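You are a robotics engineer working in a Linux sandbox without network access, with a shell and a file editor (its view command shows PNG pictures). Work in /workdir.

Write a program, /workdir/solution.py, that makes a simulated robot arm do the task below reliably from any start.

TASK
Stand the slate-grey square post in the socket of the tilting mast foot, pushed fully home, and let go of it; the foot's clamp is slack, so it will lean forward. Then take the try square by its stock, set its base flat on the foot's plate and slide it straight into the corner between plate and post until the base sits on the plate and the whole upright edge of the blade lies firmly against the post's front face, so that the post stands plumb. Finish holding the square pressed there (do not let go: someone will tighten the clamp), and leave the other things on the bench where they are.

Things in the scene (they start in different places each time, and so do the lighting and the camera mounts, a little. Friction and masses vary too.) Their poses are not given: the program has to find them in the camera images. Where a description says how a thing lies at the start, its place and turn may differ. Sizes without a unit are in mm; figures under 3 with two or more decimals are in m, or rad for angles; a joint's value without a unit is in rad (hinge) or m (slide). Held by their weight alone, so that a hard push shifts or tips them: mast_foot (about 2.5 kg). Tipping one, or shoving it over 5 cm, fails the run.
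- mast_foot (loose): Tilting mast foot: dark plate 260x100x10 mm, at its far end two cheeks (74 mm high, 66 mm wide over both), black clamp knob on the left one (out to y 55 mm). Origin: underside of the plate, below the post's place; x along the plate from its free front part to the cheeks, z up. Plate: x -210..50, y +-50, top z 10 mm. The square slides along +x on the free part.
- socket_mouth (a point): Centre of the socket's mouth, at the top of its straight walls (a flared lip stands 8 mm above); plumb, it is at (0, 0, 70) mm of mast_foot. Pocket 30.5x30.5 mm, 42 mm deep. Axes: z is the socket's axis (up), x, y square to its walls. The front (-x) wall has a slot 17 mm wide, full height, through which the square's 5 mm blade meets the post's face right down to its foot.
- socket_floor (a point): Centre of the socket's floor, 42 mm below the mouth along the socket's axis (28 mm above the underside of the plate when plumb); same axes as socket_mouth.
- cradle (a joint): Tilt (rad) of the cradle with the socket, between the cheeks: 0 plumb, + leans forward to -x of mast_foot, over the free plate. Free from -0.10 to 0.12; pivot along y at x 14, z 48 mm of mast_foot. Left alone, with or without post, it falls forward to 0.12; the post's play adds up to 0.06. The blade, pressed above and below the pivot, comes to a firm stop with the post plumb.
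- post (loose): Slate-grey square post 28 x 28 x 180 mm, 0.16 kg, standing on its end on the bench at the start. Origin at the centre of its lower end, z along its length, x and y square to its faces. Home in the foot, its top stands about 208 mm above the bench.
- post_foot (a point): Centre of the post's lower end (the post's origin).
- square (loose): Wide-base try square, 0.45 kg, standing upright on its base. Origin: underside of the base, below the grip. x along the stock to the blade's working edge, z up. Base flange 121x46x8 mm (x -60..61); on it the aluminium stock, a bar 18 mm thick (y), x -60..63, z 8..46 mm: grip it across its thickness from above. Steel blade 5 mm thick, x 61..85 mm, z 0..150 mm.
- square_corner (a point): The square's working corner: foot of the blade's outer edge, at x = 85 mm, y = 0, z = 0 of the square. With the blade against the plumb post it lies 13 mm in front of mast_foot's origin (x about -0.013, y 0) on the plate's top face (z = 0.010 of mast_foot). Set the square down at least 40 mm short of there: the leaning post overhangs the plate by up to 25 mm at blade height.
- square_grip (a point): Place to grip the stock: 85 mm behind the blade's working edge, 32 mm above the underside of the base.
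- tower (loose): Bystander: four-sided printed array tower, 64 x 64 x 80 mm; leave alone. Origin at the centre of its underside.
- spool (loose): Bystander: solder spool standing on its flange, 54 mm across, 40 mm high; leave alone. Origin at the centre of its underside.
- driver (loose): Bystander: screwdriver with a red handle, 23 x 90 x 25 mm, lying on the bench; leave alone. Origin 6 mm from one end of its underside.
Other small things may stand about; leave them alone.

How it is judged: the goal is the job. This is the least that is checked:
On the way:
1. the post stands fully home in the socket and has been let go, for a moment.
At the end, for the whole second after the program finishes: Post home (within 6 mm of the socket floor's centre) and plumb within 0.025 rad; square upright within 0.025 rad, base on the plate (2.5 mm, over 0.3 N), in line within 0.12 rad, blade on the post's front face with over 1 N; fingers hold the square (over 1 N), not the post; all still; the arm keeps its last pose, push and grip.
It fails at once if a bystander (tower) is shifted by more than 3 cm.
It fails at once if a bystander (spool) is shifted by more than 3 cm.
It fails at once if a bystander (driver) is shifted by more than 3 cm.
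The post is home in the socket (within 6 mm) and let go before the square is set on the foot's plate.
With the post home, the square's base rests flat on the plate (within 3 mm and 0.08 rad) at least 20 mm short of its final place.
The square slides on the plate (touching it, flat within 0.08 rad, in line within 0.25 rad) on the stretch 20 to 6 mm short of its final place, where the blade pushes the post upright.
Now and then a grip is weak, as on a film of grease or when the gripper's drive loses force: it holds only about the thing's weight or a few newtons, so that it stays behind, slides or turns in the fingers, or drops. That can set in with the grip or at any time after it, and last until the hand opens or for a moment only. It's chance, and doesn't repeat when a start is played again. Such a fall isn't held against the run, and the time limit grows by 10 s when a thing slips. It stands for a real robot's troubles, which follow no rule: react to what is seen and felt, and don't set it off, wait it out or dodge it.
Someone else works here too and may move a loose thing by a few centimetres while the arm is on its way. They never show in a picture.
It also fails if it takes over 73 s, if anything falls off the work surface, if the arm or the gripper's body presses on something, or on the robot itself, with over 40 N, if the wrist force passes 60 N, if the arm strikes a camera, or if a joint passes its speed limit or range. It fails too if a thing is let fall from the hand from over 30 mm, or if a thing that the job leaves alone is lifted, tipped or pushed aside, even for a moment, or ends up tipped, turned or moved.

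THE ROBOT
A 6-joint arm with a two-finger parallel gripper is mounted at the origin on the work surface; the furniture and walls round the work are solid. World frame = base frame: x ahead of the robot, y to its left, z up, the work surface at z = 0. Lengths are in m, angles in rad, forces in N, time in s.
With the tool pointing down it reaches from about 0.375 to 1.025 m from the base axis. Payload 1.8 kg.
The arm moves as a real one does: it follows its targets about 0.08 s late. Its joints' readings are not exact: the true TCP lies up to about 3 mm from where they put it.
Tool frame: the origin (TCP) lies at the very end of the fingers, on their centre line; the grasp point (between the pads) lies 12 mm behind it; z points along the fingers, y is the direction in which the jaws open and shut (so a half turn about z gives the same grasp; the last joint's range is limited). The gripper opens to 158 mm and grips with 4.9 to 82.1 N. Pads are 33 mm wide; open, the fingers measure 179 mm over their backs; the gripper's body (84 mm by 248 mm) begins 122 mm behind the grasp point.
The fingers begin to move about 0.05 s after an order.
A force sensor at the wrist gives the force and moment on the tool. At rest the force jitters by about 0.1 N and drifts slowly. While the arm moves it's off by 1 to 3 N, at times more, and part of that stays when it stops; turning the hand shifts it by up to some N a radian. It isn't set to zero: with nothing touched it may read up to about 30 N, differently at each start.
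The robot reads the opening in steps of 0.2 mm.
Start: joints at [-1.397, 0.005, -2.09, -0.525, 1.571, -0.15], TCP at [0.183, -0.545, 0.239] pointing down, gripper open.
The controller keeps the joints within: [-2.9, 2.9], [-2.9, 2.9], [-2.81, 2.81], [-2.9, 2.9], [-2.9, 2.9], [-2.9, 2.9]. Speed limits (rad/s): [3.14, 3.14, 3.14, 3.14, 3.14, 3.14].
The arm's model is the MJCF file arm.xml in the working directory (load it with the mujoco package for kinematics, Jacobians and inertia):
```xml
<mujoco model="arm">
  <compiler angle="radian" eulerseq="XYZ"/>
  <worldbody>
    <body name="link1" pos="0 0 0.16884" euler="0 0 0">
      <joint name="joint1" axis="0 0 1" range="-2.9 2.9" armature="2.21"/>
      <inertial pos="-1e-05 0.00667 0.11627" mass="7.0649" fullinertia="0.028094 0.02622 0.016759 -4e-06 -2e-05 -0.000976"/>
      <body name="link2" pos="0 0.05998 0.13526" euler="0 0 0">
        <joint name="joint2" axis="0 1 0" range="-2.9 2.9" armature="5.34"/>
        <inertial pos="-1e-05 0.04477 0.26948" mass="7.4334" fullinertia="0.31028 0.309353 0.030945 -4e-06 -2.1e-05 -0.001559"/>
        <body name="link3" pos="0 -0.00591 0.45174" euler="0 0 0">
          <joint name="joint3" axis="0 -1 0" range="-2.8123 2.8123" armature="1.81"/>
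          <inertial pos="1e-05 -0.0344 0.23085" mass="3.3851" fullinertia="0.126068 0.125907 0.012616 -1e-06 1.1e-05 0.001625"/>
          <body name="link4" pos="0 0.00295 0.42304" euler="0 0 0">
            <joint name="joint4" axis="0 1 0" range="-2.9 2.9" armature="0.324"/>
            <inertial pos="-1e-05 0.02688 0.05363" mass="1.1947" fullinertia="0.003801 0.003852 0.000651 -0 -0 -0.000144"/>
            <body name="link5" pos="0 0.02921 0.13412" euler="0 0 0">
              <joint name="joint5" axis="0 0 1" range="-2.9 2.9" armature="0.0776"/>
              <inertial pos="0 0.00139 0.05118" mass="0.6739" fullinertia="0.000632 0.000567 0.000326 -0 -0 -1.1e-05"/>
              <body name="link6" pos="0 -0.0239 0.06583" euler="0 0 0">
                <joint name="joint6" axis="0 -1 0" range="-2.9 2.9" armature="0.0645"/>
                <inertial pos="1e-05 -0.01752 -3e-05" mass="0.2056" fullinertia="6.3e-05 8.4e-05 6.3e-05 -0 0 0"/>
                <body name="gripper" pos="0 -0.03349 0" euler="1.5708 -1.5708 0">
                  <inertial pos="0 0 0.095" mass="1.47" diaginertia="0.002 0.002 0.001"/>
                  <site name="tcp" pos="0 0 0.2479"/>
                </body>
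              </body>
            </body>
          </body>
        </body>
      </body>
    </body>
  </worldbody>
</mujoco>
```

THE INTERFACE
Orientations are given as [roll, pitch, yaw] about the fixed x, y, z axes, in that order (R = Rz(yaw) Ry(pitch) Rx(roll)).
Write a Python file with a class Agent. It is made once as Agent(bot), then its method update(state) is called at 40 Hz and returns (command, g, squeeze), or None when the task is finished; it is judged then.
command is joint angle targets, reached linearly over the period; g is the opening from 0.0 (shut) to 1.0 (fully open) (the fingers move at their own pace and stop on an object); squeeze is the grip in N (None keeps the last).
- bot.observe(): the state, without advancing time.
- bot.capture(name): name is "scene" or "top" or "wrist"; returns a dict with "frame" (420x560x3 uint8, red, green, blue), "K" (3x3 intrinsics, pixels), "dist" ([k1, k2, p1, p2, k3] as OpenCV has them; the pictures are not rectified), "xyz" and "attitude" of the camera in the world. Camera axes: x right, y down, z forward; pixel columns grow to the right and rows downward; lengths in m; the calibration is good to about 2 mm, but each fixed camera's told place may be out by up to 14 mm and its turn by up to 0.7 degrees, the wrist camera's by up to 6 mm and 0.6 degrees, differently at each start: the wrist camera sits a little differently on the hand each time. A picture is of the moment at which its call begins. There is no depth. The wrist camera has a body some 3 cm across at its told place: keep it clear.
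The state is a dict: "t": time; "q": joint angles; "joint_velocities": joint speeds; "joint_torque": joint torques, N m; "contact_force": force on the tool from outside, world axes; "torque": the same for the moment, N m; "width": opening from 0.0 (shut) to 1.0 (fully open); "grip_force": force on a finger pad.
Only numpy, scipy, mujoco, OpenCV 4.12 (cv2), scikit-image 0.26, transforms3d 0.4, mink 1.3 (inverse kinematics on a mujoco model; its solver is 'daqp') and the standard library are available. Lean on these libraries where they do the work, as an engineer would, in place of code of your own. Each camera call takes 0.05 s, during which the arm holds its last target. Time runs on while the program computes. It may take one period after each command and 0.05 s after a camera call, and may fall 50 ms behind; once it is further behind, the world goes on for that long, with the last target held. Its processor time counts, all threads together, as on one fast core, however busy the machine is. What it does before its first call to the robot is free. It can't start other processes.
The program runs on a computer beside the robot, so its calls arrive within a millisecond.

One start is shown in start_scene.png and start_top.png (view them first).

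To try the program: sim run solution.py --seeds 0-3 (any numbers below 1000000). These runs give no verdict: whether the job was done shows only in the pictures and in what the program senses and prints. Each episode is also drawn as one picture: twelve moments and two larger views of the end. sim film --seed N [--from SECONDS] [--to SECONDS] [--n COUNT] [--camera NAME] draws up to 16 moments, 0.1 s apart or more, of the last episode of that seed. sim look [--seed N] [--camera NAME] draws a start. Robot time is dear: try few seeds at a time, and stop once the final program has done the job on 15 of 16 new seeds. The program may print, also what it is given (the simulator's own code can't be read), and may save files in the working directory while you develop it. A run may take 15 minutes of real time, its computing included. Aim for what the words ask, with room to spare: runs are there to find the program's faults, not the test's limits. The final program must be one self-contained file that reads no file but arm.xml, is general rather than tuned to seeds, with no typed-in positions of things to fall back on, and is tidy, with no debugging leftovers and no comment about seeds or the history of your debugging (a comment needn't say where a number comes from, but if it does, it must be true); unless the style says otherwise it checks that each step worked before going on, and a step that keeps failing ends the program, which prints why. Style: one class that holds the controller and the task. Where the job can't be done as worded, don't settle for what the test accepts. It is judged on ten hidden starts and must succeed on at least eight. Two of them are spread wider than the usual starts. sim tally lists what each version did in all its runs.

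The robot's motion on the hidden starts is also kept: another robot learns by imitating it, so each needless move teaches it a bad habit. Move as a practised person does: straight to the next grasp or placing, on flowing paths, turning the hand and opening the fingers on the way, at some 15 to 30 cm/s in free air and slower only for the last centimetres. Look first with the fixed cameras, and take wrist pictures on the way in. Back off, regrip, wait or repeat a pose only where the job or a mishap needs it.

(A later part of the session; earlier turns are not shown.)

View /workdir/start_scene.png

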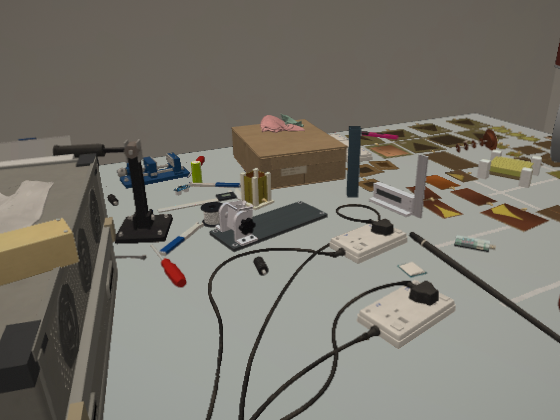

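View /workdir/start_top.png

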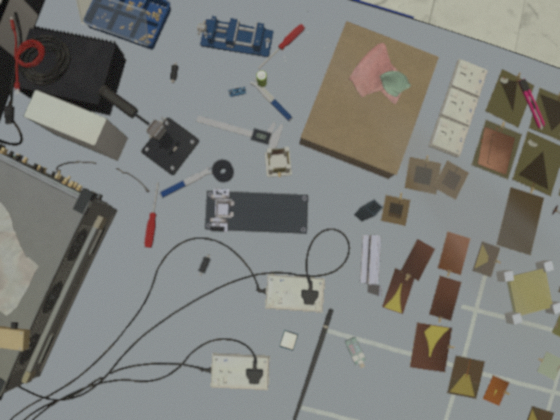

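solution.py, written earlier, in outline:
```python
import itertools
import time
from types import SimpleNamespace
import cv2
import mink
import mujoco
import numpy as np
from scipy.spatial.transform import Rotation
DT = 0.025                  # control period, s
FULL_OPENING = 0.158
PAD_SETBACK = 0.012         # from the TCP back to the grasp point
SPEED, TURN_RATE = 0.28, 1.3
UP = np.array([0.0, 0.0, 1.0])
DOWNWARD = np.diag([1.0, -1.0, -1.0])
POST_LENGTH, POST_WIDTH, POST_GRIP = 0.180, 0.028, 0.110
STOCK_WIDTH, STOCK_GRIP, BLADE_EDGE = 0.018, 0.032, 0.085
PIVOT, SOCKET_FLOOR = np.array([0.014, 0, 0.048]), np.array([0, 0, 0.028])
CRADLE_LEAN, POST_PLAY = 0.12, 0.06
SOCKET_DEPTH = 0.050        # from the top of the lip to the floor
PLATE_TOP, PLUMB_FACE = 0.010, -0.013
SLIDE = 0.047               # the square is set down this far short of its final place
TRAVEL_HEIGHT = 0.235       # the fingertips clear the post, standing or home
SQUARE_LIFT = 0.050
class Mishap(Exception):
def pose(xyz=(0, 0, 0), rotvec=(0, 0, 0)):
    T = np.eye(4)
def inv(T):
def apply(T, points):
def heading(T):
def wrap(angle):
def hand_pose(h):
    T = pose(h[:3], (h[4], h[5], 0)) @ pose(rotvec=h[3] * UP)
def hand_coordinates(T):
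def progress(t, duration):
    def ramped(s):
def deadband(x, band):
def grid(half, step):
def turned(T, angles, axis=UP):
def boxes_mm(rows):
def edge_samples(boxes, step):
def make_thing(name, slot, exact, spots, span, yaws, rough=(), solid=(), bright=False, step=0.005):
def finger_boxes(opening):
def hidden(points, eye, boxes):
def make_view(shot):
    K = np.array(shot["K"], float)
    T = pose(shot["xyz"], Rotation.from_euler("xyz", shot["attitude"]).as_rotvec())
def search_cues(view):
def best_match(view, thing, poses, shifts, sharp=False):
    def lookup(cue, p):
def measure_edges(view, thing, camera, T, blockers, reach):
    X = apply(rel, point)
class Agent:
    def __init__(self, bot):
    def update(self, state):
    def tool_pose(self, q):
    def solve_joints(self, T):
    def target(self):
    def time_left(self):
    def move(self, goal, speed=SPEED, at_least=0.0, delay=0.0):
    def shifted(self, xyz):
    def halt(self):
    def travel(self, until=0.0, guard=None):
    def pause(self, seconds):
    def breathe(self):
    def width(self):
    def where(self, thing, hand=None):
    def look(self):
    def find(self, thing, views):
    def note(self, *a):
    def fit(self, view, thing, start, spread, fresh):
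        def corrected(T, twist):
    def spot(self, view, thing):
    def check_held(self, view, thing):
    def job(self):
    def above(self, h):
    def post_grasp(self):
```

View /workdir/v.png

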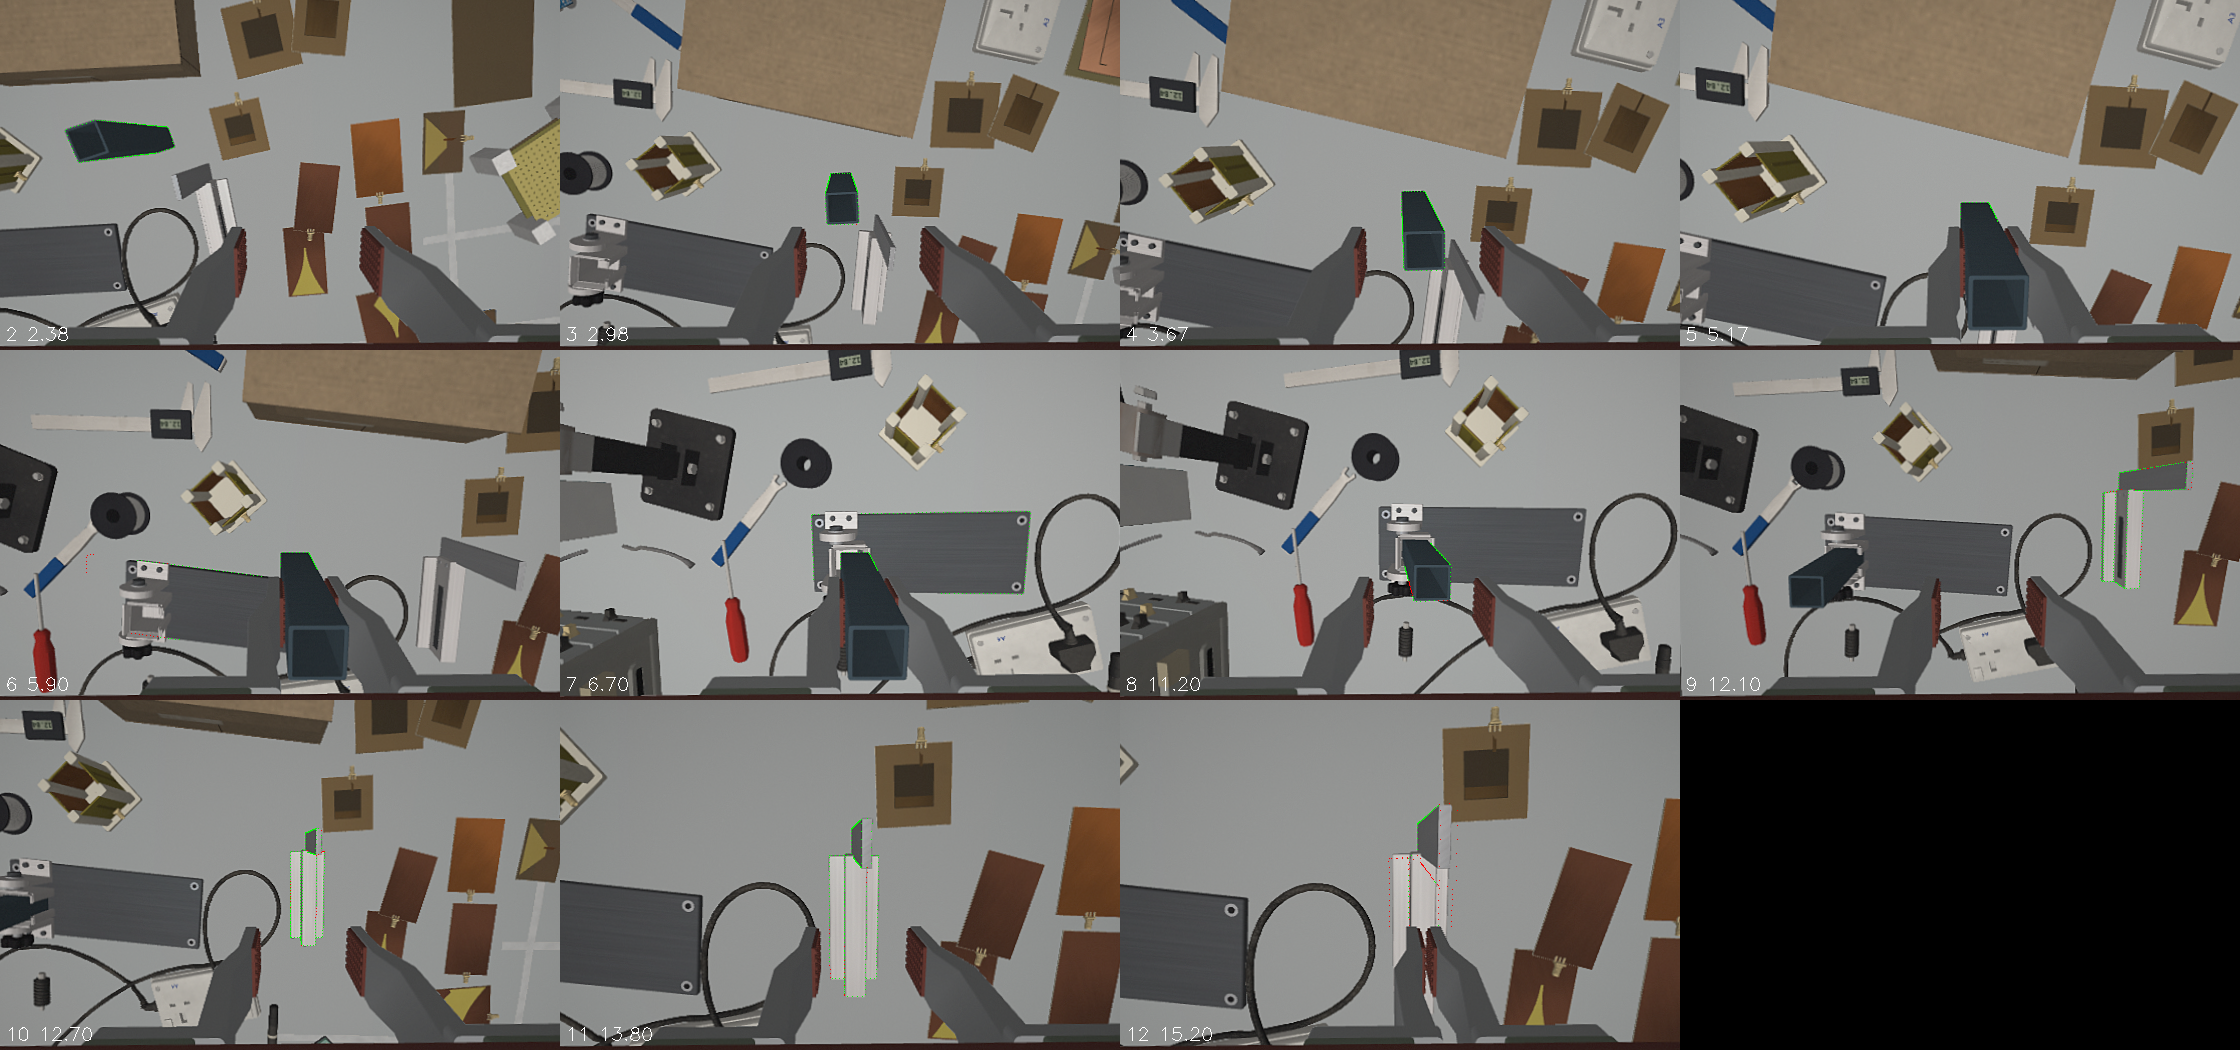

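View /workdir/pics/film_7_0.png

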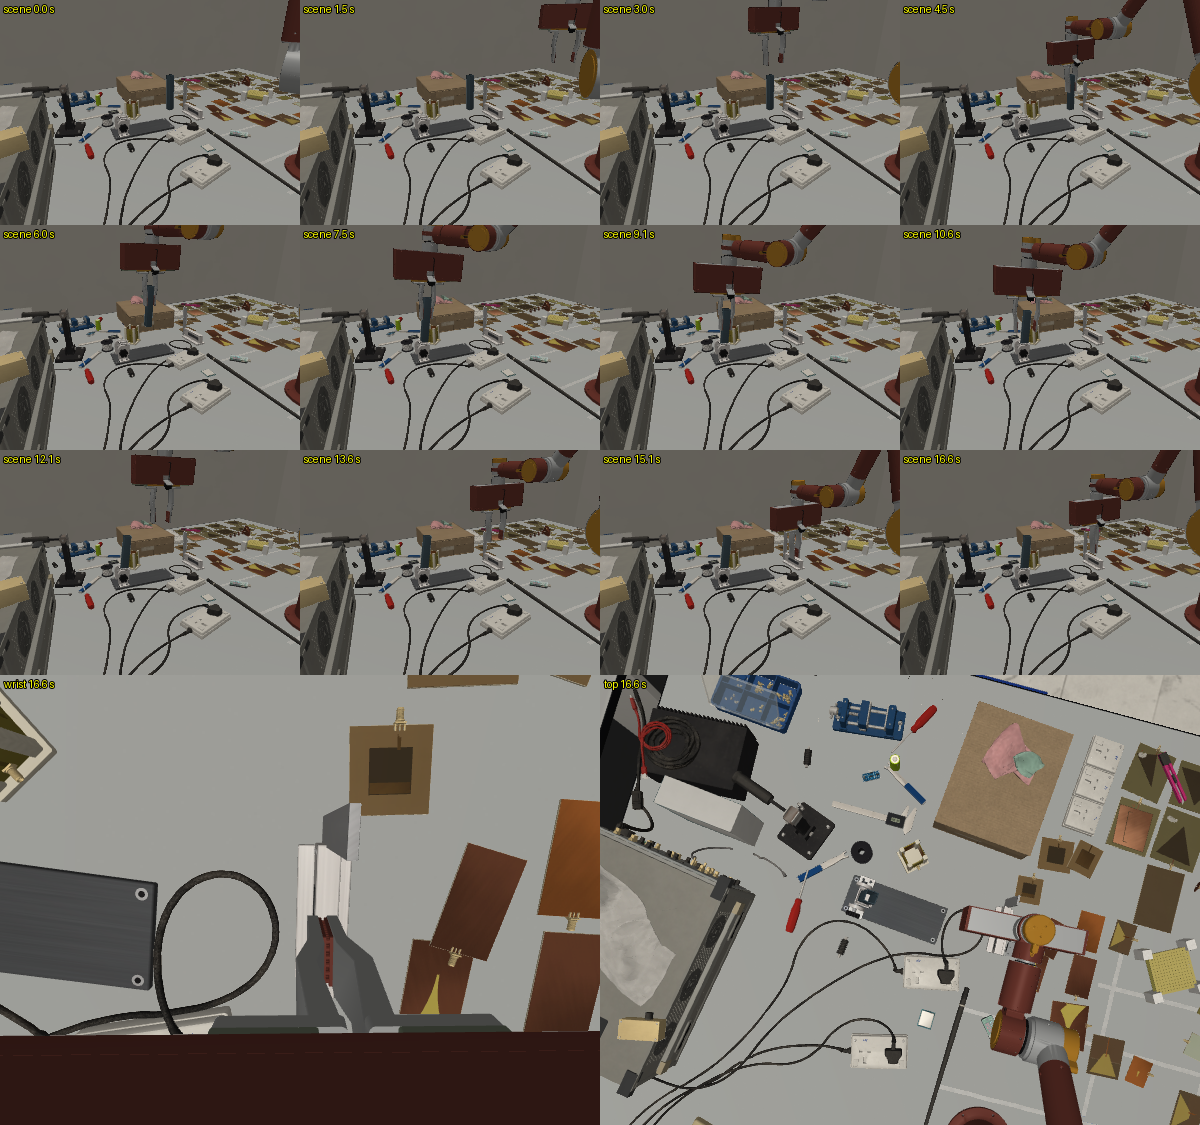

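```bash
cd /workdir; cat > dev/tr.py <<'E'
import sys,pickle,numpy as np
P,L,N,M=pickle.load(open(f'runs/s{sys.argv[1]}.pkl','rb'))
np.set_printoptions(suppress=True,linewidth=200)
for st,tg,h,o in L[::int(sys.argv[4]) if len(sys.argv)>4 else 1]:
    if float(sys.argv[2])<=st['t']<=float(sys.argv[3]): print(f"{st['t']:.3f}",(h[:3,3]*1000).round(1),((tg[:3]-h[:3,3])*1000).round(1),f"w {st['width']*158:.1f} g {st['grip_force']:.1f}",st['contact_force'].round(1),st['torque'].round(2))
E
python dev/tr.py 0 14.2 15.3; python dev/tr.py 0 4.0 5.6 2; cat last.txt
```

```text
14.200 [534.  -58.3  22.2] [ 0.8  2.4 -2.8] w 60.0 g 0.0 [ 1.7  2.4 -8.3] [-0.1  -0.05  0.03]
14.225 [534.2 -57.8  20.8] [ 0.5  1.9 -1.8] w 60.0 g 0.0 [ 1.8  3.8 -8.2] [ 0.03 -0.04 -0.01]
14.250 [534.5 -57.2  20. ] [ 0.3  1.2 -1. ] w 60.0 g 0.0 [ 1.8  4.8 -7.7] [ 0.18 -0.05  0.02]
14.275 [534.7 -57.   19.4] [ 0.1  1.  -0.4] w 60.0 g 0.0 [ 1.7  5.3 -7.6] [ 0.24 -0.05  0.01]
14.300 [534.7 -57.3  19.1] [-0.   1.4 -0.2] w 60.0 g 0.0 [ 1.7  4.9 -7.4] [ 0.17 -0.02  0.01]
14.325 [534.8 -58.   19.1] [-0.1  2.  -0.1] w 60.0 g 0.0 [ 1.6  3.5 -7.6] [ 0.02 -0.01  0.  ]
14.350 [535.  -58.3  19.2] [-0.3  2.3 -0.3] w 60.0 g 0.0 [ 1.5  2.7 -7.2] [-0.05 -0.   -0.  ]
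14.375 [535.3 -58.   19.5] [-0.6  2.1 -0.5] w 60.0 g 0.0 [ 1.6  3.2 -6.7] [ 0.04 -0.    0.01]
14.400 [535.7 -57.6  19.7] [-0.9  1.7 -0.8] w 57.9 g 0.0 [ 2.1  4.  -6.7] [ 0.15 -0.05 -0.  ]
14.425 [535.8 -57.4  19.8] [-1.1  1.4 -0.8] w 53.5 g 0.0 [ 2.1  4.8 -6.6] [ 0.21 -0.08  0.01]
14.450 [535.7 -57.6  19.7] [-0.9  1.6 -0.8] w 47.9 g 0.0 [ 1.9  4.4 -6.7] [ 0.16 -0.06  0.01]
14.475 [535.4 -58.   19.6] [-0.6  2.  -0.6] w 41.4 g 0.0 [ 1.7  3.4 -6.9] [ 0.05 -0.03  0.01]
14.500 [535.1 -58.2  19.4] [-0.4  2.2 -0.4] w 34.6 g 0.0 [ 1.4  3.2 -7. ] [-0.01  0.01  0.  ]
14.525 [535.  -57.9  19.3] [-0.2  2.  -0.4] w 27.5 g 0.0 [ 1.4  3.4 -6.8] [ 0.04 -0.01 -0.  ]
14.550 [535.3 -56.4  19.3] [-0.5  0.5 -0.4] w 20.2 g 1.2 [ 2.5  7.1 -7.1] [ 0.83 -0.18 -0.05]
14.575 [535.2 -56.7  19.4] [-0.4  0.8 -0.4] w 17.8 g 59.9 [ 3.8  4.7 -9.4] [ 0.14 -0.38 -0.01]
14.600 [535.  -56.9  19.4] [-0.3  1.  -0.4] w 17.8 g 59.9 [ 3.   4.2 -8.8] [-0.01 -0.29  0.01]
14.625 [534.9 -56.9  19.3] [-0.2  0.9 -0.4] w 17.8 g 60.0 [-0.7  4.6 -2.7] [0.5  0.55 0.03]
14.650 [534.9 -56.9  19.3] [-0.2  0.9 -0.4] w 17.8 g 59.9 [ 0.2  4.4 -4.3] [0.43 0.34 0.04]
14.675 [534.9 -56.8  19.3] [-0.2  0.9 -0.4] w 17.8 g 60.0 [ 1.2  4.  -5.8] [ 0.16  0.13 -0.02]
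14.700 [534.9 -56.8  19.4] [-0.2  0.9 -0.3] w 17.8 g 60.0 [ 1.8  3.5 -6.8] [-0.   -0.03 -0.02]
14.725 [534.9 -56.8  19.4] [-0.2  0.9  0. ] w 17.8 g 60.0 [ 1.   3.5 -6. ] [ 0.11  0.14 -0.  ]
14.750 [534.9 -56.8  19.3] [-0.2  0.9  0.5] w 17.8 g 60.0 [ 1.1  3.3 -6.3] [ 0.14  0.08 -0.01]
14.775 [534.9 -56.8  19.3] [-0.2  0.9  1.4] w 17.8 g 33.8 [ 2.3  3.8 -7.3] [-0.07 -0.13  0.01]
14.800 [534.9 -56.8  19.3] [-0.2  0.9  2.6] w 18.0 g 20.6 [ 2.3  3.2 -7.9] [-0.18 -0.18 -0.01]
14.825 [534.9 -56.8  19.4] [-0.2  0.9  4.2] w 18.0 g 17.3 [ 2.4  3.3 -8. ] [-0.19 -0.19  0.  ]
14.850 [534.9 -56.8  19.4] [-0.2  0.8  6.1] w 18.0 g 16.4 [ 2.8  3.  -9. ] [-0.15 -0.23  0.01]
14.875 [534.7 -56.7  19.6] [0.1 0.8 8.3] w 18.0 g 16.0 [ 2.8  3.1 -9.8] [-0.14 -0.21  0.01]
14.900 [534.1 -56.6  20.2] [ 0.7  0.6 10.4] w 18.0 g 15.9 [  1.8   3.1 -10.4] [-0.13 -0.13  0.01]
14.925 [533.4 -56.4  21.4] [ 1.3  0.5 12.3] w 18.0 g 15.9 [  1.6   2.9 -10.5] [-0.14 -0.01  0.  ]
14.950 [532.9 -56.3  23.1] [ 1.8  0.4 13.8] w 18.0 g 15.9 [  1.1   3.  -10.3] [-0.19  0.01 -0.02]
14.975 [532.5 -56.2  25.4] [ 2.2  0.3 15. ] w 18.0 g 15.9 [  1.2   3.3 -10. ] [-0.19  0.02 -0.  ]
15.000 [532.2 -56.   28.1] [ 2.6  0.1 15.9] w 18.0 g 15.9 [ 1.2  2.8 -9.9] [-0.17 -0.01  0.01]
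15.025 [531.8 -55.9  31.1] [ 2.9  0.  16.4] w 18.0 g 15.9 [ 1.2  2.6 -9.4] [-0.19  0.01  0.01]
15.050 [531.5 -55.8  34.4] [ 3.3 -0.2 16.6] w 18.0 g 15.9 [ 1.3  2.3 -8.2] [-0.22  0.01 -0.  ]
15.075 [531.  -55.5  37.7] [ 3.7 -0.4 16.6] w 17.8 g 15.9 [ 1.3  3.4 -8.2] [-0.15 -0.   -0.01]
15.100 [530.6 -55.3  41.1] [ 4.1 -0.6 16.3] w 17.8 g 15.9 [ 1.   4.1 -8.3] [-0.11  0.02  0.  ]
15.125 [530.3 -55.2  44.5] [ 4.4 -0.6 15.6] w 17.4 g 15.4 [ 0.4  3.5 -8.8] [-0.15  0.08  0.  ]
15.150 [530.7 -55.   48.3] [ 4.1 -0.5 14.2] w 10.4 g 0.0 [ 0.3  3.9 -6.8] [ 0.01  0.   -0.01]
15.175 [531.4 -54.7  52. ] [ 3.6  0.4 14. ] w 6.2 g 0.0 [ 1.7  5.1 -6.2] [ 0.19 -0.05 -0.01]
15.200 [532.  -54.9  55.6] [ 3.4  3.1 12.5] w 3.6 g 0.0 [ 2.   3.2 -5.9] [ 0.01 -0.07  0.01]
15.275 [533.  -54.1  63.9] [2.3 2.3 4.2] w 0.8 g 0.0 [ 0.9  3.5 -5.1] [0.04 0.07 0.02]
4.000 [667.5 -31.  108.3] [ 0.2 -2.9 -7.8] w 79.9 g 0.0 [ 0.6  4.3 -8.9] [ 0.08 -0.01  0.01]
4.050 [667.5 -31.  102.9] [ 0.2 -2.9 -4.5] w 79.9 g 0.0 [ 1.7  4.2 -8.4] [ 0.12 -0.04  0.01]
4.100 [667.9 -31.3  99.6] [-0.2 -2.6 -2.1] w 79.9 g 0.0 [ 1.8  3.8 -8.1] [ 0.11 -0.05 -0.01]
4.150 [668.2 -31.9  98. ] [-0.5 -2.  -0.7] w 79.9 g 0.0 [ 1.5  3.9 -7.7] [ 0.09 -0.05  0.02]
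4.200 [668.4 -32.3  97.7] [-0.7 -1.5 -0.4] w 79.9 g 0.0 [ 1.7  3.9 -7.3] [ 0.08 -0.04 -0.  ]
4.250 [668.8 -32.7  98.1] [-1.1 -1.2 -0.8] w 79.9 g 0.0 [ 1.7  3.9 -6.7] [ 0.08 -0.03  0.01]
4.300 [669.2 -33.   98.4] [-1.4 -0.9 -1.1] w 73.4 g 0.0 [ 2.1  4.  -6.4] [ 0.09 -0.07 -0.  ]
4.350 [668.9 -33.4  98.1] [-1.2 -0.5 -0.8] w 61.5 g 0.0 [ 1.8  3.6 -7.1] [ 0.08 -0.05 -0.01]
4.400 [668.4 -33.6  97.7] [-0.7 -0.3 -0.4] w 47.5 g 0.0 [ 1.1  3.9 -7.2] [ 0.07 -0.03 -0.01]
4.450 [668.2 -33.3  97.5] [-0.5 -0.6 -0.2] w 32.8 g 0.6 [ 1.7  4.7 -6.6] [ 0.34  0.02 -0.01]
4.500 [667.9 -34.1  97.5] [-0.2  0.2 -0.1] w 28.0 g 39.7 [ 1.2  2.6 -6.7] [-0.21  0.01  0.02]
4.550 [668.  -34.1  97.5] [-0.2  0.2 -0.2] w 28.0 g 39.8 [ 1.7  3.9 -6.8] [0.1  0.06 0.01]
4.600 [667.9 -34.1  97.5] [-0.2  0.2 -0. ] w 28.0 g 39.8 [ 1.8  4.  -6.5] [0.06 0.01 0.  ]
4.650 [667.9 -34.1  97.5] [-0.2  0.2  0.7] w 28.0 g 39.8 [ 1.7  4.1 -6.2] [ 0.02 -0.04 -0.01]
4.700 [667.9 -34.1  97.5] [-0.2  0.2  2.5] w 28.0 g 39.8 [ 1.4  4.1 -5.9] [0.1  0.01 0.01]
4.750 [667.9 -34.1  97.5] [-0.2  0.2  5.8] w 28.0 g 39.8 [ 1.7  3.7 -5.9] [ 0.05 -0.03  0.  ]
4.800 [667.4 -33.9  97.6] [ 0.3  0.  10.6] w 28.0 g 39.8 [ 2.7  4.1 -9.2] [ 0.12 -0.2   0.01]
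4.850 [665.1 -33.9  98.8] [ 2.6  0.  16.1] w 28.0 g 39.8 [  1.7   2.8 -10.6] [-0.01 -0.02 -0.01]
4.900 [663.  -33.2 102.3] [ 4.7 -0.6 20.8] w 28.0 g 39.8 [  1.1   3.9 -10.6] [0.12 0.04 0.  ]
4.950 [662.4 -32.8 108.9] [ 5.3 -1.  23.5] w 28.0 g 39.8 [  1.1   4.6 -10.9] [0.12 0.07 0.  ]
5.000 [663.4 -33.2 118.4] [ 4.3 -0.7 23.9] w 28.0 g 39.8 [ 2.   3.5 -9.4] [ 0.07 -0.04  0.  ]
5.050 [664.6 -33.6 129. ] [ 3.1 -0.2 23.3] w 28.0 g 39.8 [ 1.8  3.3 -8.7] [ 0.05 -0.09 -0.  ]
5.100 [665.3 -33.6 139.7] [ 2.4 -0.3 22.5] w 28.0 g 39.8 [ 0.9  4.  -9.2] [ 0.07 -0.08  0.  ]
5.150 [665.5 -33.4 150. ] [ 2.   0.9 25.4] w 28.0 g 39.8 [ 0.2  3.8 -9.2] [ 0.13 -0.05 -0.01]
5.250 [665.5 -33.9 170.4] [ 1.   6.4 15.2] w 28.0 g 39.8 [-0.8  1.7 -6.5] [-0.01  0.27 -0.01]
5.300 [667.4 -33.3 178.6] [-2.  11.8 11.7] w 28.0 g 39.8 [ 5.6  4.4 -6.8] [ 0.22 -0.48  0.01]
5.350 [664.8 -33.  183.9] [-1.1 20.   9.3] w 28.0 g 39.8 [ 0.6  0.4 -7.7] [-0.42  0.16  0.02]
5.400 [663.5 -27.5 188.7] [-1.9 25.   6.1] w 28.0 g 39.8 [ 1.1  1.2 -8.8] [-0.32 -0.01 -0.  ]
5.450 [663.1 -17.5 192.7] [-3.9 27.3  2.6] w 28.0 g 39.8 [ 0.8  3.  -8.1] [-0.03  0.05  0.03]
5.500 [663.2  -6.4 196.3] [-6.6 29.6 -1. ] w 28.0 g 39.8 [ 2.1  3.  -7.1] [ 0.05 -0.19 -0.  ]
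5.550 [661.5   5.2 198.1] [-7.5 31.8 -2.7] w 28.0 g 39.8 [ 2.6  2.8 -4.9] [-0.13 -0.15 -0.  ]
5.600 [657.5  19.  197. ] [-6.1 31.7 -1.6] w 28.0 g 39.8 [ 1.9  3.3 -7.1] [-0.04 -0.08 -0.01]
seed 0: ran (16.57 s)
  peaks (forces smoothed over 0.04 s; joint_speed as a share of its limit): {'wrist_N': 7.6, 'joint_speed': 0.27}
  printed:
    Stopped: the square has slipped in the fingers
    ID 1799213806882148115 t 15.275
seed 0 drawn, picture: /workdir/pics/film_7_0.png
1 run
```

```bash
cd /workdir; cat > dev/lat.py <<'E'
import sys,pickle,glob;sys.path.insert(0,'.')
from solution import *
def run(g):
    try:
        while 1: next(g)
    except StopIteration as e: return e.value
from scipy.optimize import least_squares
for f in sorted(glob.glob('caps/s_*')):
    P,L=pickle.load(open(f,'rb'));a=Agent(None);a.tick_began=0
    V=[make_view(p) for p in P[:2]]
    for t in a.things: run(a.find(t,V))
    print(f)
    for k in (4,5,7,8,9,6,4,5,7,8,9,6):
        p=P[k];v=make_view(p);v.hand=a.tool_pose(p['st']['q']);v.opening=p['st']['width']*.158
        vel=(a.tool_pose(p['st']['q']+p['st']['joint_velocities']*.01)-v.hand)[:3,3]*100
        ok=run(a.spot(v,a.foot))
        print(k,ok,(a.foot.T[:3,3]*1000).round(1),round(heading(a.foot.T),4),vel.round(2),(a.mount[:3,3]*1000).round(1),Rotation.from_matrix(a.mount[:3,:3]).as_rotvec().round(4))
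E
python dev/lat.py
```

```text
caps/s_1799213169937748097.pkl
4 True [6.091e+02 2.968e+02 2.000e-01] 1.2324 [ 0. -0.  0.] [-0.1 -0.1  0.7] [0.0006 0.0009 0.    ]
5 True [ 6.139e+02  2.935e+02 -3.000e-01] 1.2326 [0. 0. 0.] [ 0.9 -2.5 -1.1] [0.007  0.0012 0.0005]
7 True [615.2 293.5  -0. ] 1.2279 [ 0. -0.  0.] [ 1.2 -2.6 -0.6] [ 0.0065 -0.0001  0.0032]
8 True [615.1 292.8  -0. ] 1.2289 [ 0. -0.  0.] [ 1.1 -2.9 -0.7] [0.0057 0.0002 0.0032]
9 True [614.1 292.6   0. ] 1.2289 [ 0.   -0.01  0.  ] [ 0.1 -2.9 -0.7] [0.0054 0.001  0.0031]
6 True [6.142e+02 2.933e+02 2.000e-01] 1.2294 [-0.02  0.25  0.  ] [-0.2 -3.3 -0.6] [0.004  0.0015 0.0031]
4 True [6.146e+02 2.941e+02 3.000e-01] 1.2294 [ 0. -0.  0.] [-0.2 -3.2 -0.6] [0.0046 0.0019 0.0029]
5 True [ 6.141e+02  2.936e+02 -1.000e-01] 1.2293 [0. 0. 0.] [ 0.1 -3.2 -0.6] [0.0047 0.0014 0.0029]
7 True [6.147e+02 2.935e+02 2.000e-01] 1.228 [ 0. -0.  0.] [ 0.1 -3.1 -0.6] [0.0048 0.0013 0.0033]
8 True [6.146e+02 2.929e+02 1.000e-01] 1.2291 [ 0. -0.  0.] [ 0.  -3.3 -0.7] [0.0045 0.0014 0.0033]
9 True [6.141e+02 2.926e+02 1.000e-01] 1.2287 [ 0.   -0.01  0.  ] [-0.1 -3.2 -0.6] [0.0046 0.0016 0.0033]
6 True [6.143e+02 2.934e+02 2.000e-01] 1.2291 [-0.02  0.25  0.  ] [-0.2 -3.4 -0.6] [0.0041 0.0017 0.0033]
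caps/s_1799213169988780681.pkl
4 True [6.245e+02 3.343e+02 1.000e-01] 1.3777 [ 0. -0. -0.] [-0.3 -0.1  0.5] [0.0002 0.0002 0.0001]
5 True [ 6.204e+02  3.280e+02 -6.000e-01] 1.3775 [0. 0. 0.] [-0.2  0.2 -0.4] [ 0.0014 -0.0002 -0.    ]
7 True [ 6.248e+02  3.276e+02 -2.000e-01] 1.3789 [ 0. -0. -0.] [ 1.8 -1.6 -0.8] [ 0.0052  0.0014 -0.0007]
8 True [ 6.251e+02  3.272e+02 -2.000e-01] 1.3789 [ 0. -0.  0.] [ 1.9 -1.5 -0.8] [ 0.0051  0.0014 -0.0001]
9 True [627.1 327.2  -0. ] 1.3781 [ 0.   -0.01  0.  ] [ 3.4 -1.7 -0.9] [0.0056 0.0018 0.0003]
6 True [626.8 327.   -0. ] 1.3775 [-0.02  0.25  0.  ] [ 3.6 -1.7 -0.8] [0.0055 0.0016 0.001 ]
4 True [6.272e+02 3.281e+02 2.000e-01] 1.377 [ 0. -0. -0.] [ 3.4 -1.6 -1. ] [0.0061 0.0023 0.0013]
5 True [ 6.271e+02  3.277e+02 -2.000e-01] 1.3773 [0. 0. 0.] [ 3.6 -1.5 -0.9] [0.0068 0.0019 0.0013]
7 True [ 6.272e+02  3.275e+02 -1.000e-01] 1.3771 [ 0. -0. -0.] [ 3.6 -1.4 -0.9] [0.0069 0.0019 0.0012]
8 True [627.2 327.2  -0. ] 1.3775 [ 0. -0.  0.] [ 3.6 -1.5 -0.9] [0.0067 0.0019 0.0012]
9 True [627.2 326.9   0. ] 1.3771 [ 0.   -0.01  0.  ] [ 3.6 -1.4 -0.9] [0.0069 0.0019 0.0013]
6 True [627.2 327.2   0. ] 1.3773 [-0.02  0.25  0.  ] [ 3.6 -1.4 -0.9] [0.0067 0.0018 0.0014]
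caps/s_1799213170633058885.pkl
4 True [6.102e+02 3.057e+02 3.000e-01] 1.3063 [ 0. -0.  0.] [-0.  -0.2  1.3] [0.0005 0.0013 0.0002]
5 True [ 6.118e+02  3.039e+02 -1.000e-01] 1.3064 [0. 0. 0.] [ 0.9 -0.7 -0.1] [0.004  0.0021 0.0002]
7 True [6.120e+02 3.041e+02 2.000e-01] 1.306 [ 0. -0. -0.] [ 1.6 -0.4  0.7] [0.0047 0.     0.0004]
8 True [6.119e+02 3.036e+02 2.000e-01] 1.3065 [ 0. -0.  0.] [ 1.5 -0.7  0.7] [0.0042 0.0001 0.0003]
9 True [6.112e+02 3.031e+02 3.000e-01] 1.306 [ 0.   -0.01  0.  ] [ 1.1 -0.4  0.8] [0.0041 0.0003 0.0006]
6 True [611.3 303.6   0. ] 1.3059 [-0.02  0.25  0.  ] [ 1.2 -0.4  0.9] [ 0.0039 -0.0003  0.0003]
4 True [6.118e+02 3.043e+02 4.000e-01] 1.3065 [ 0. -0.  0.] [ 0.9 -0.4  0.8] [0.0043 0.0008 0.0001]
5 True [ 6.113e+02  3.040e+02 -1.000e-01] 1.3065 [0. 0. 0.] [ 1.3 -0.2  0.8] [ 0.0048  0.0001 -0.    ]
7 True [6.116e+02 3.040e+02 2.000e-01] 1.3063 [ 0. -0. -0.] [ 1.3 -0.   0.8] [0.0051 0.     0.0001]
8 True [6.116e+02 3.034e+02 2.000e-01] 1.3067 [ 0. -0.  0.] [ 1.3 -0.2  0.8] [0.0048 0.0001 0.0001]
9 True [6.112e+02 3.031e+02 3.000e-01] 1.3063 [ 0.   -0.01  0.  ] [ 1.1 -0.1  0.8] [0.0049 0.0002 0.0002]
6 True [611.3 303.7   0. ] 1.3063 [-0.02  0.25  0.  ] [ 1.2 -0.1  0.8] [ 0.0047 -0.0001  0.0001]
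caps/s_1799213170867892863.pkl
4 True [593.6 292.1  -0.7] 1.2552 [ 0. -0.  0.] [ 0.1  0.5 -2.7] [-0.0014 -0.0026 -0.0005]
5 True [596.5 293.8  -1.1] 1.256 [0. 0. 0.] [-0.8  0.3 -3.9] [ 0.0022 -0.0053 -0.0007]
7 True [ 5.976e+02  2.925e+02 -4.000e-01] 1.2556 [ 0. -0. -0.] [ 0.5  0.1 -2.5] [ 0.0032 -0.0083 -0.0011]
8 True [ 5.968e+02  2.921e+02 -4.000e-01] 1.2581 [ 0. -0.  0.] [ 0.4 -0.4 -2.6] [ 0.0023 -0.0083 -0.0026]
9 True [ 5.981e+02  2.960e+02 -1.000e-01] 1.2606 [ 0.   -0.01  0.  ] [ 1.2 -3.2 -3.1] [ 0.0013 -0.0087 -0.0061]
6 True [ 5.978e+02  2.959e+02 -4.000e-01] 1.261 [-0.02  0.25  0.  ] [ 1.7 -3.2 -3. ] [ 0.0011 -0.0098 -0.0055]
4 True [597.2 293.8  -0.6] 1.2606 [ 0. -0.  0.] [ 1.7 -3.4 -2.8] [-0.0002 -0.0102 -0.0059]
5 True [597.  295.   -1.1] 1.2599 [0. 0. 0.] [ 1.9 -3.2 -2.7] [-0.0001 -0.0107 -0.0063]
7 True [ 5.981e+02  2.941e+02 -2.000e-01] 1.2596 [ 0. -0. -0.] [ 1.9 -3.  -2.7] [ 0.0005 -0.0108 -0.0058]
8 True [ 5.980e+02  2.937e+02 -3.000e-01] 1.2608 [ 0. -0.  0.] [ 1.9 -3.1 -2.7] [ 0.0002 -0.0107 -0.0058]
9 True [ 5.980e+02  2.959e+02 -3.000e-01] 1.2604 [ 0.   -0.01  0.  ] [ 2.  -3.7 -2.8] [-0.0002 -0.0106 -0.0063]
6 True [ 5.976e+02  2.958e+02 -5.000e-01] 1.2607 [-0.02  0.25  0.  ] [ 2.2 -3.7 -2.8] [-0.0003 -0.0111 -0.006 ]
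```

```bash
cd /workdir; cat > dev/m.py <<'E'
import sys,pickle,glob;sys.path.insert(0,'.')
from solution import *
P,L,N,M=pickle.load(open('runs/s0.pkl','rb'))
v=make_view(P[5][2]);print(v.grey[300,380-280+175:355].astype(int)); print(v.grey[268:335,315].astype(int))
def ov(k):
    v=make_view(P[k][2]);im=cv2.resize(v.image[:,:,::-1].astype(np.uint8),None,fx=3,fy=3,interpolation=cv2.INTER_CUBIC)
    for b in finger_boxes(P[k][4]):
        c=np.array(list(itertools.product(*b)));p=apply(inv(v.told@M)@P[k][3],c)@v.K.T;p=(p[:,:2]/p[:,2:]+.5)*3
        cv2.polylines(im,[cv2.convexHull(p.astype(np.int32))],True,(0,255,0))
    return im[550:1100,500:1400]
s=make_view(P[0][2])
cv2.imwrite('v.png',np.vstack([np.hstack([ov(5),ov(3)]),np.hstack([cv2.resize(s.image[110:270,190:490,::-1].astype(np.uint8),None,fx=6,fy=6,interpolation=cv2.INTER_CUBIC)])]))
def tri(obs):
    A=0;b=0
    for k,u in obs:
        v=make_view(P[k][2]);T=v.told@M;d=T[:3,:3]@np.linalg.solve(v.K,[*u,1]);d/=np.linalg.norm(d);Q=np.eye(3)-np.outer(d,d);A=A+Q;b=b+Q@T[:3,3]
    return np.linalg.solve(A,b)
print('box corner top',tri([(2,(180,65)),(3,(912-560,138)),(4,(1505-1120,157))]),tri([(3,(678-560,91)),(4,(1222-1120,93)),(6,(243,403-350))]))
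print('plug',tri([(7,(1075-560,657-350)),(8,(1630-1120,615-350))]))
E
python dev/m.py
```

View /workdir/v.png

```text
[ 76  76  75  74  84 155 168 171 133  60  55  54  48  66  74  75  75  63
  45  41  43  41  43  41  44  44  43  45  44  44  46  43  44  45  44  45
  45  43  43  44  44  45  44  44  45  44  44  44  45  44  46  46  45  45
  46  45  46  48  49  52  50  52  52  52  51  51  51  50  56  72  74  71
  62  87  97  95  93  93  94  93]
[ 46  46  47  45  44  45  43  55  74  74  73  63  43  43  45  44  44  44
  44  46  44  44  45  44  43  42  44  45  45  44  42  42  44  46  47  47
  46  44  44  45  45  45  43  43  44  45  45  44  43  44  45  45  45  45
  45  44  43  42  53  71  73  74  82  87  95  99 101]
box corner top [ 0.71705081 -0.11465383  0.1004403 ] [0.79930782 0.11922954 0.10243302]
plug [0.60037401 0.19083893 0.32246167]
```

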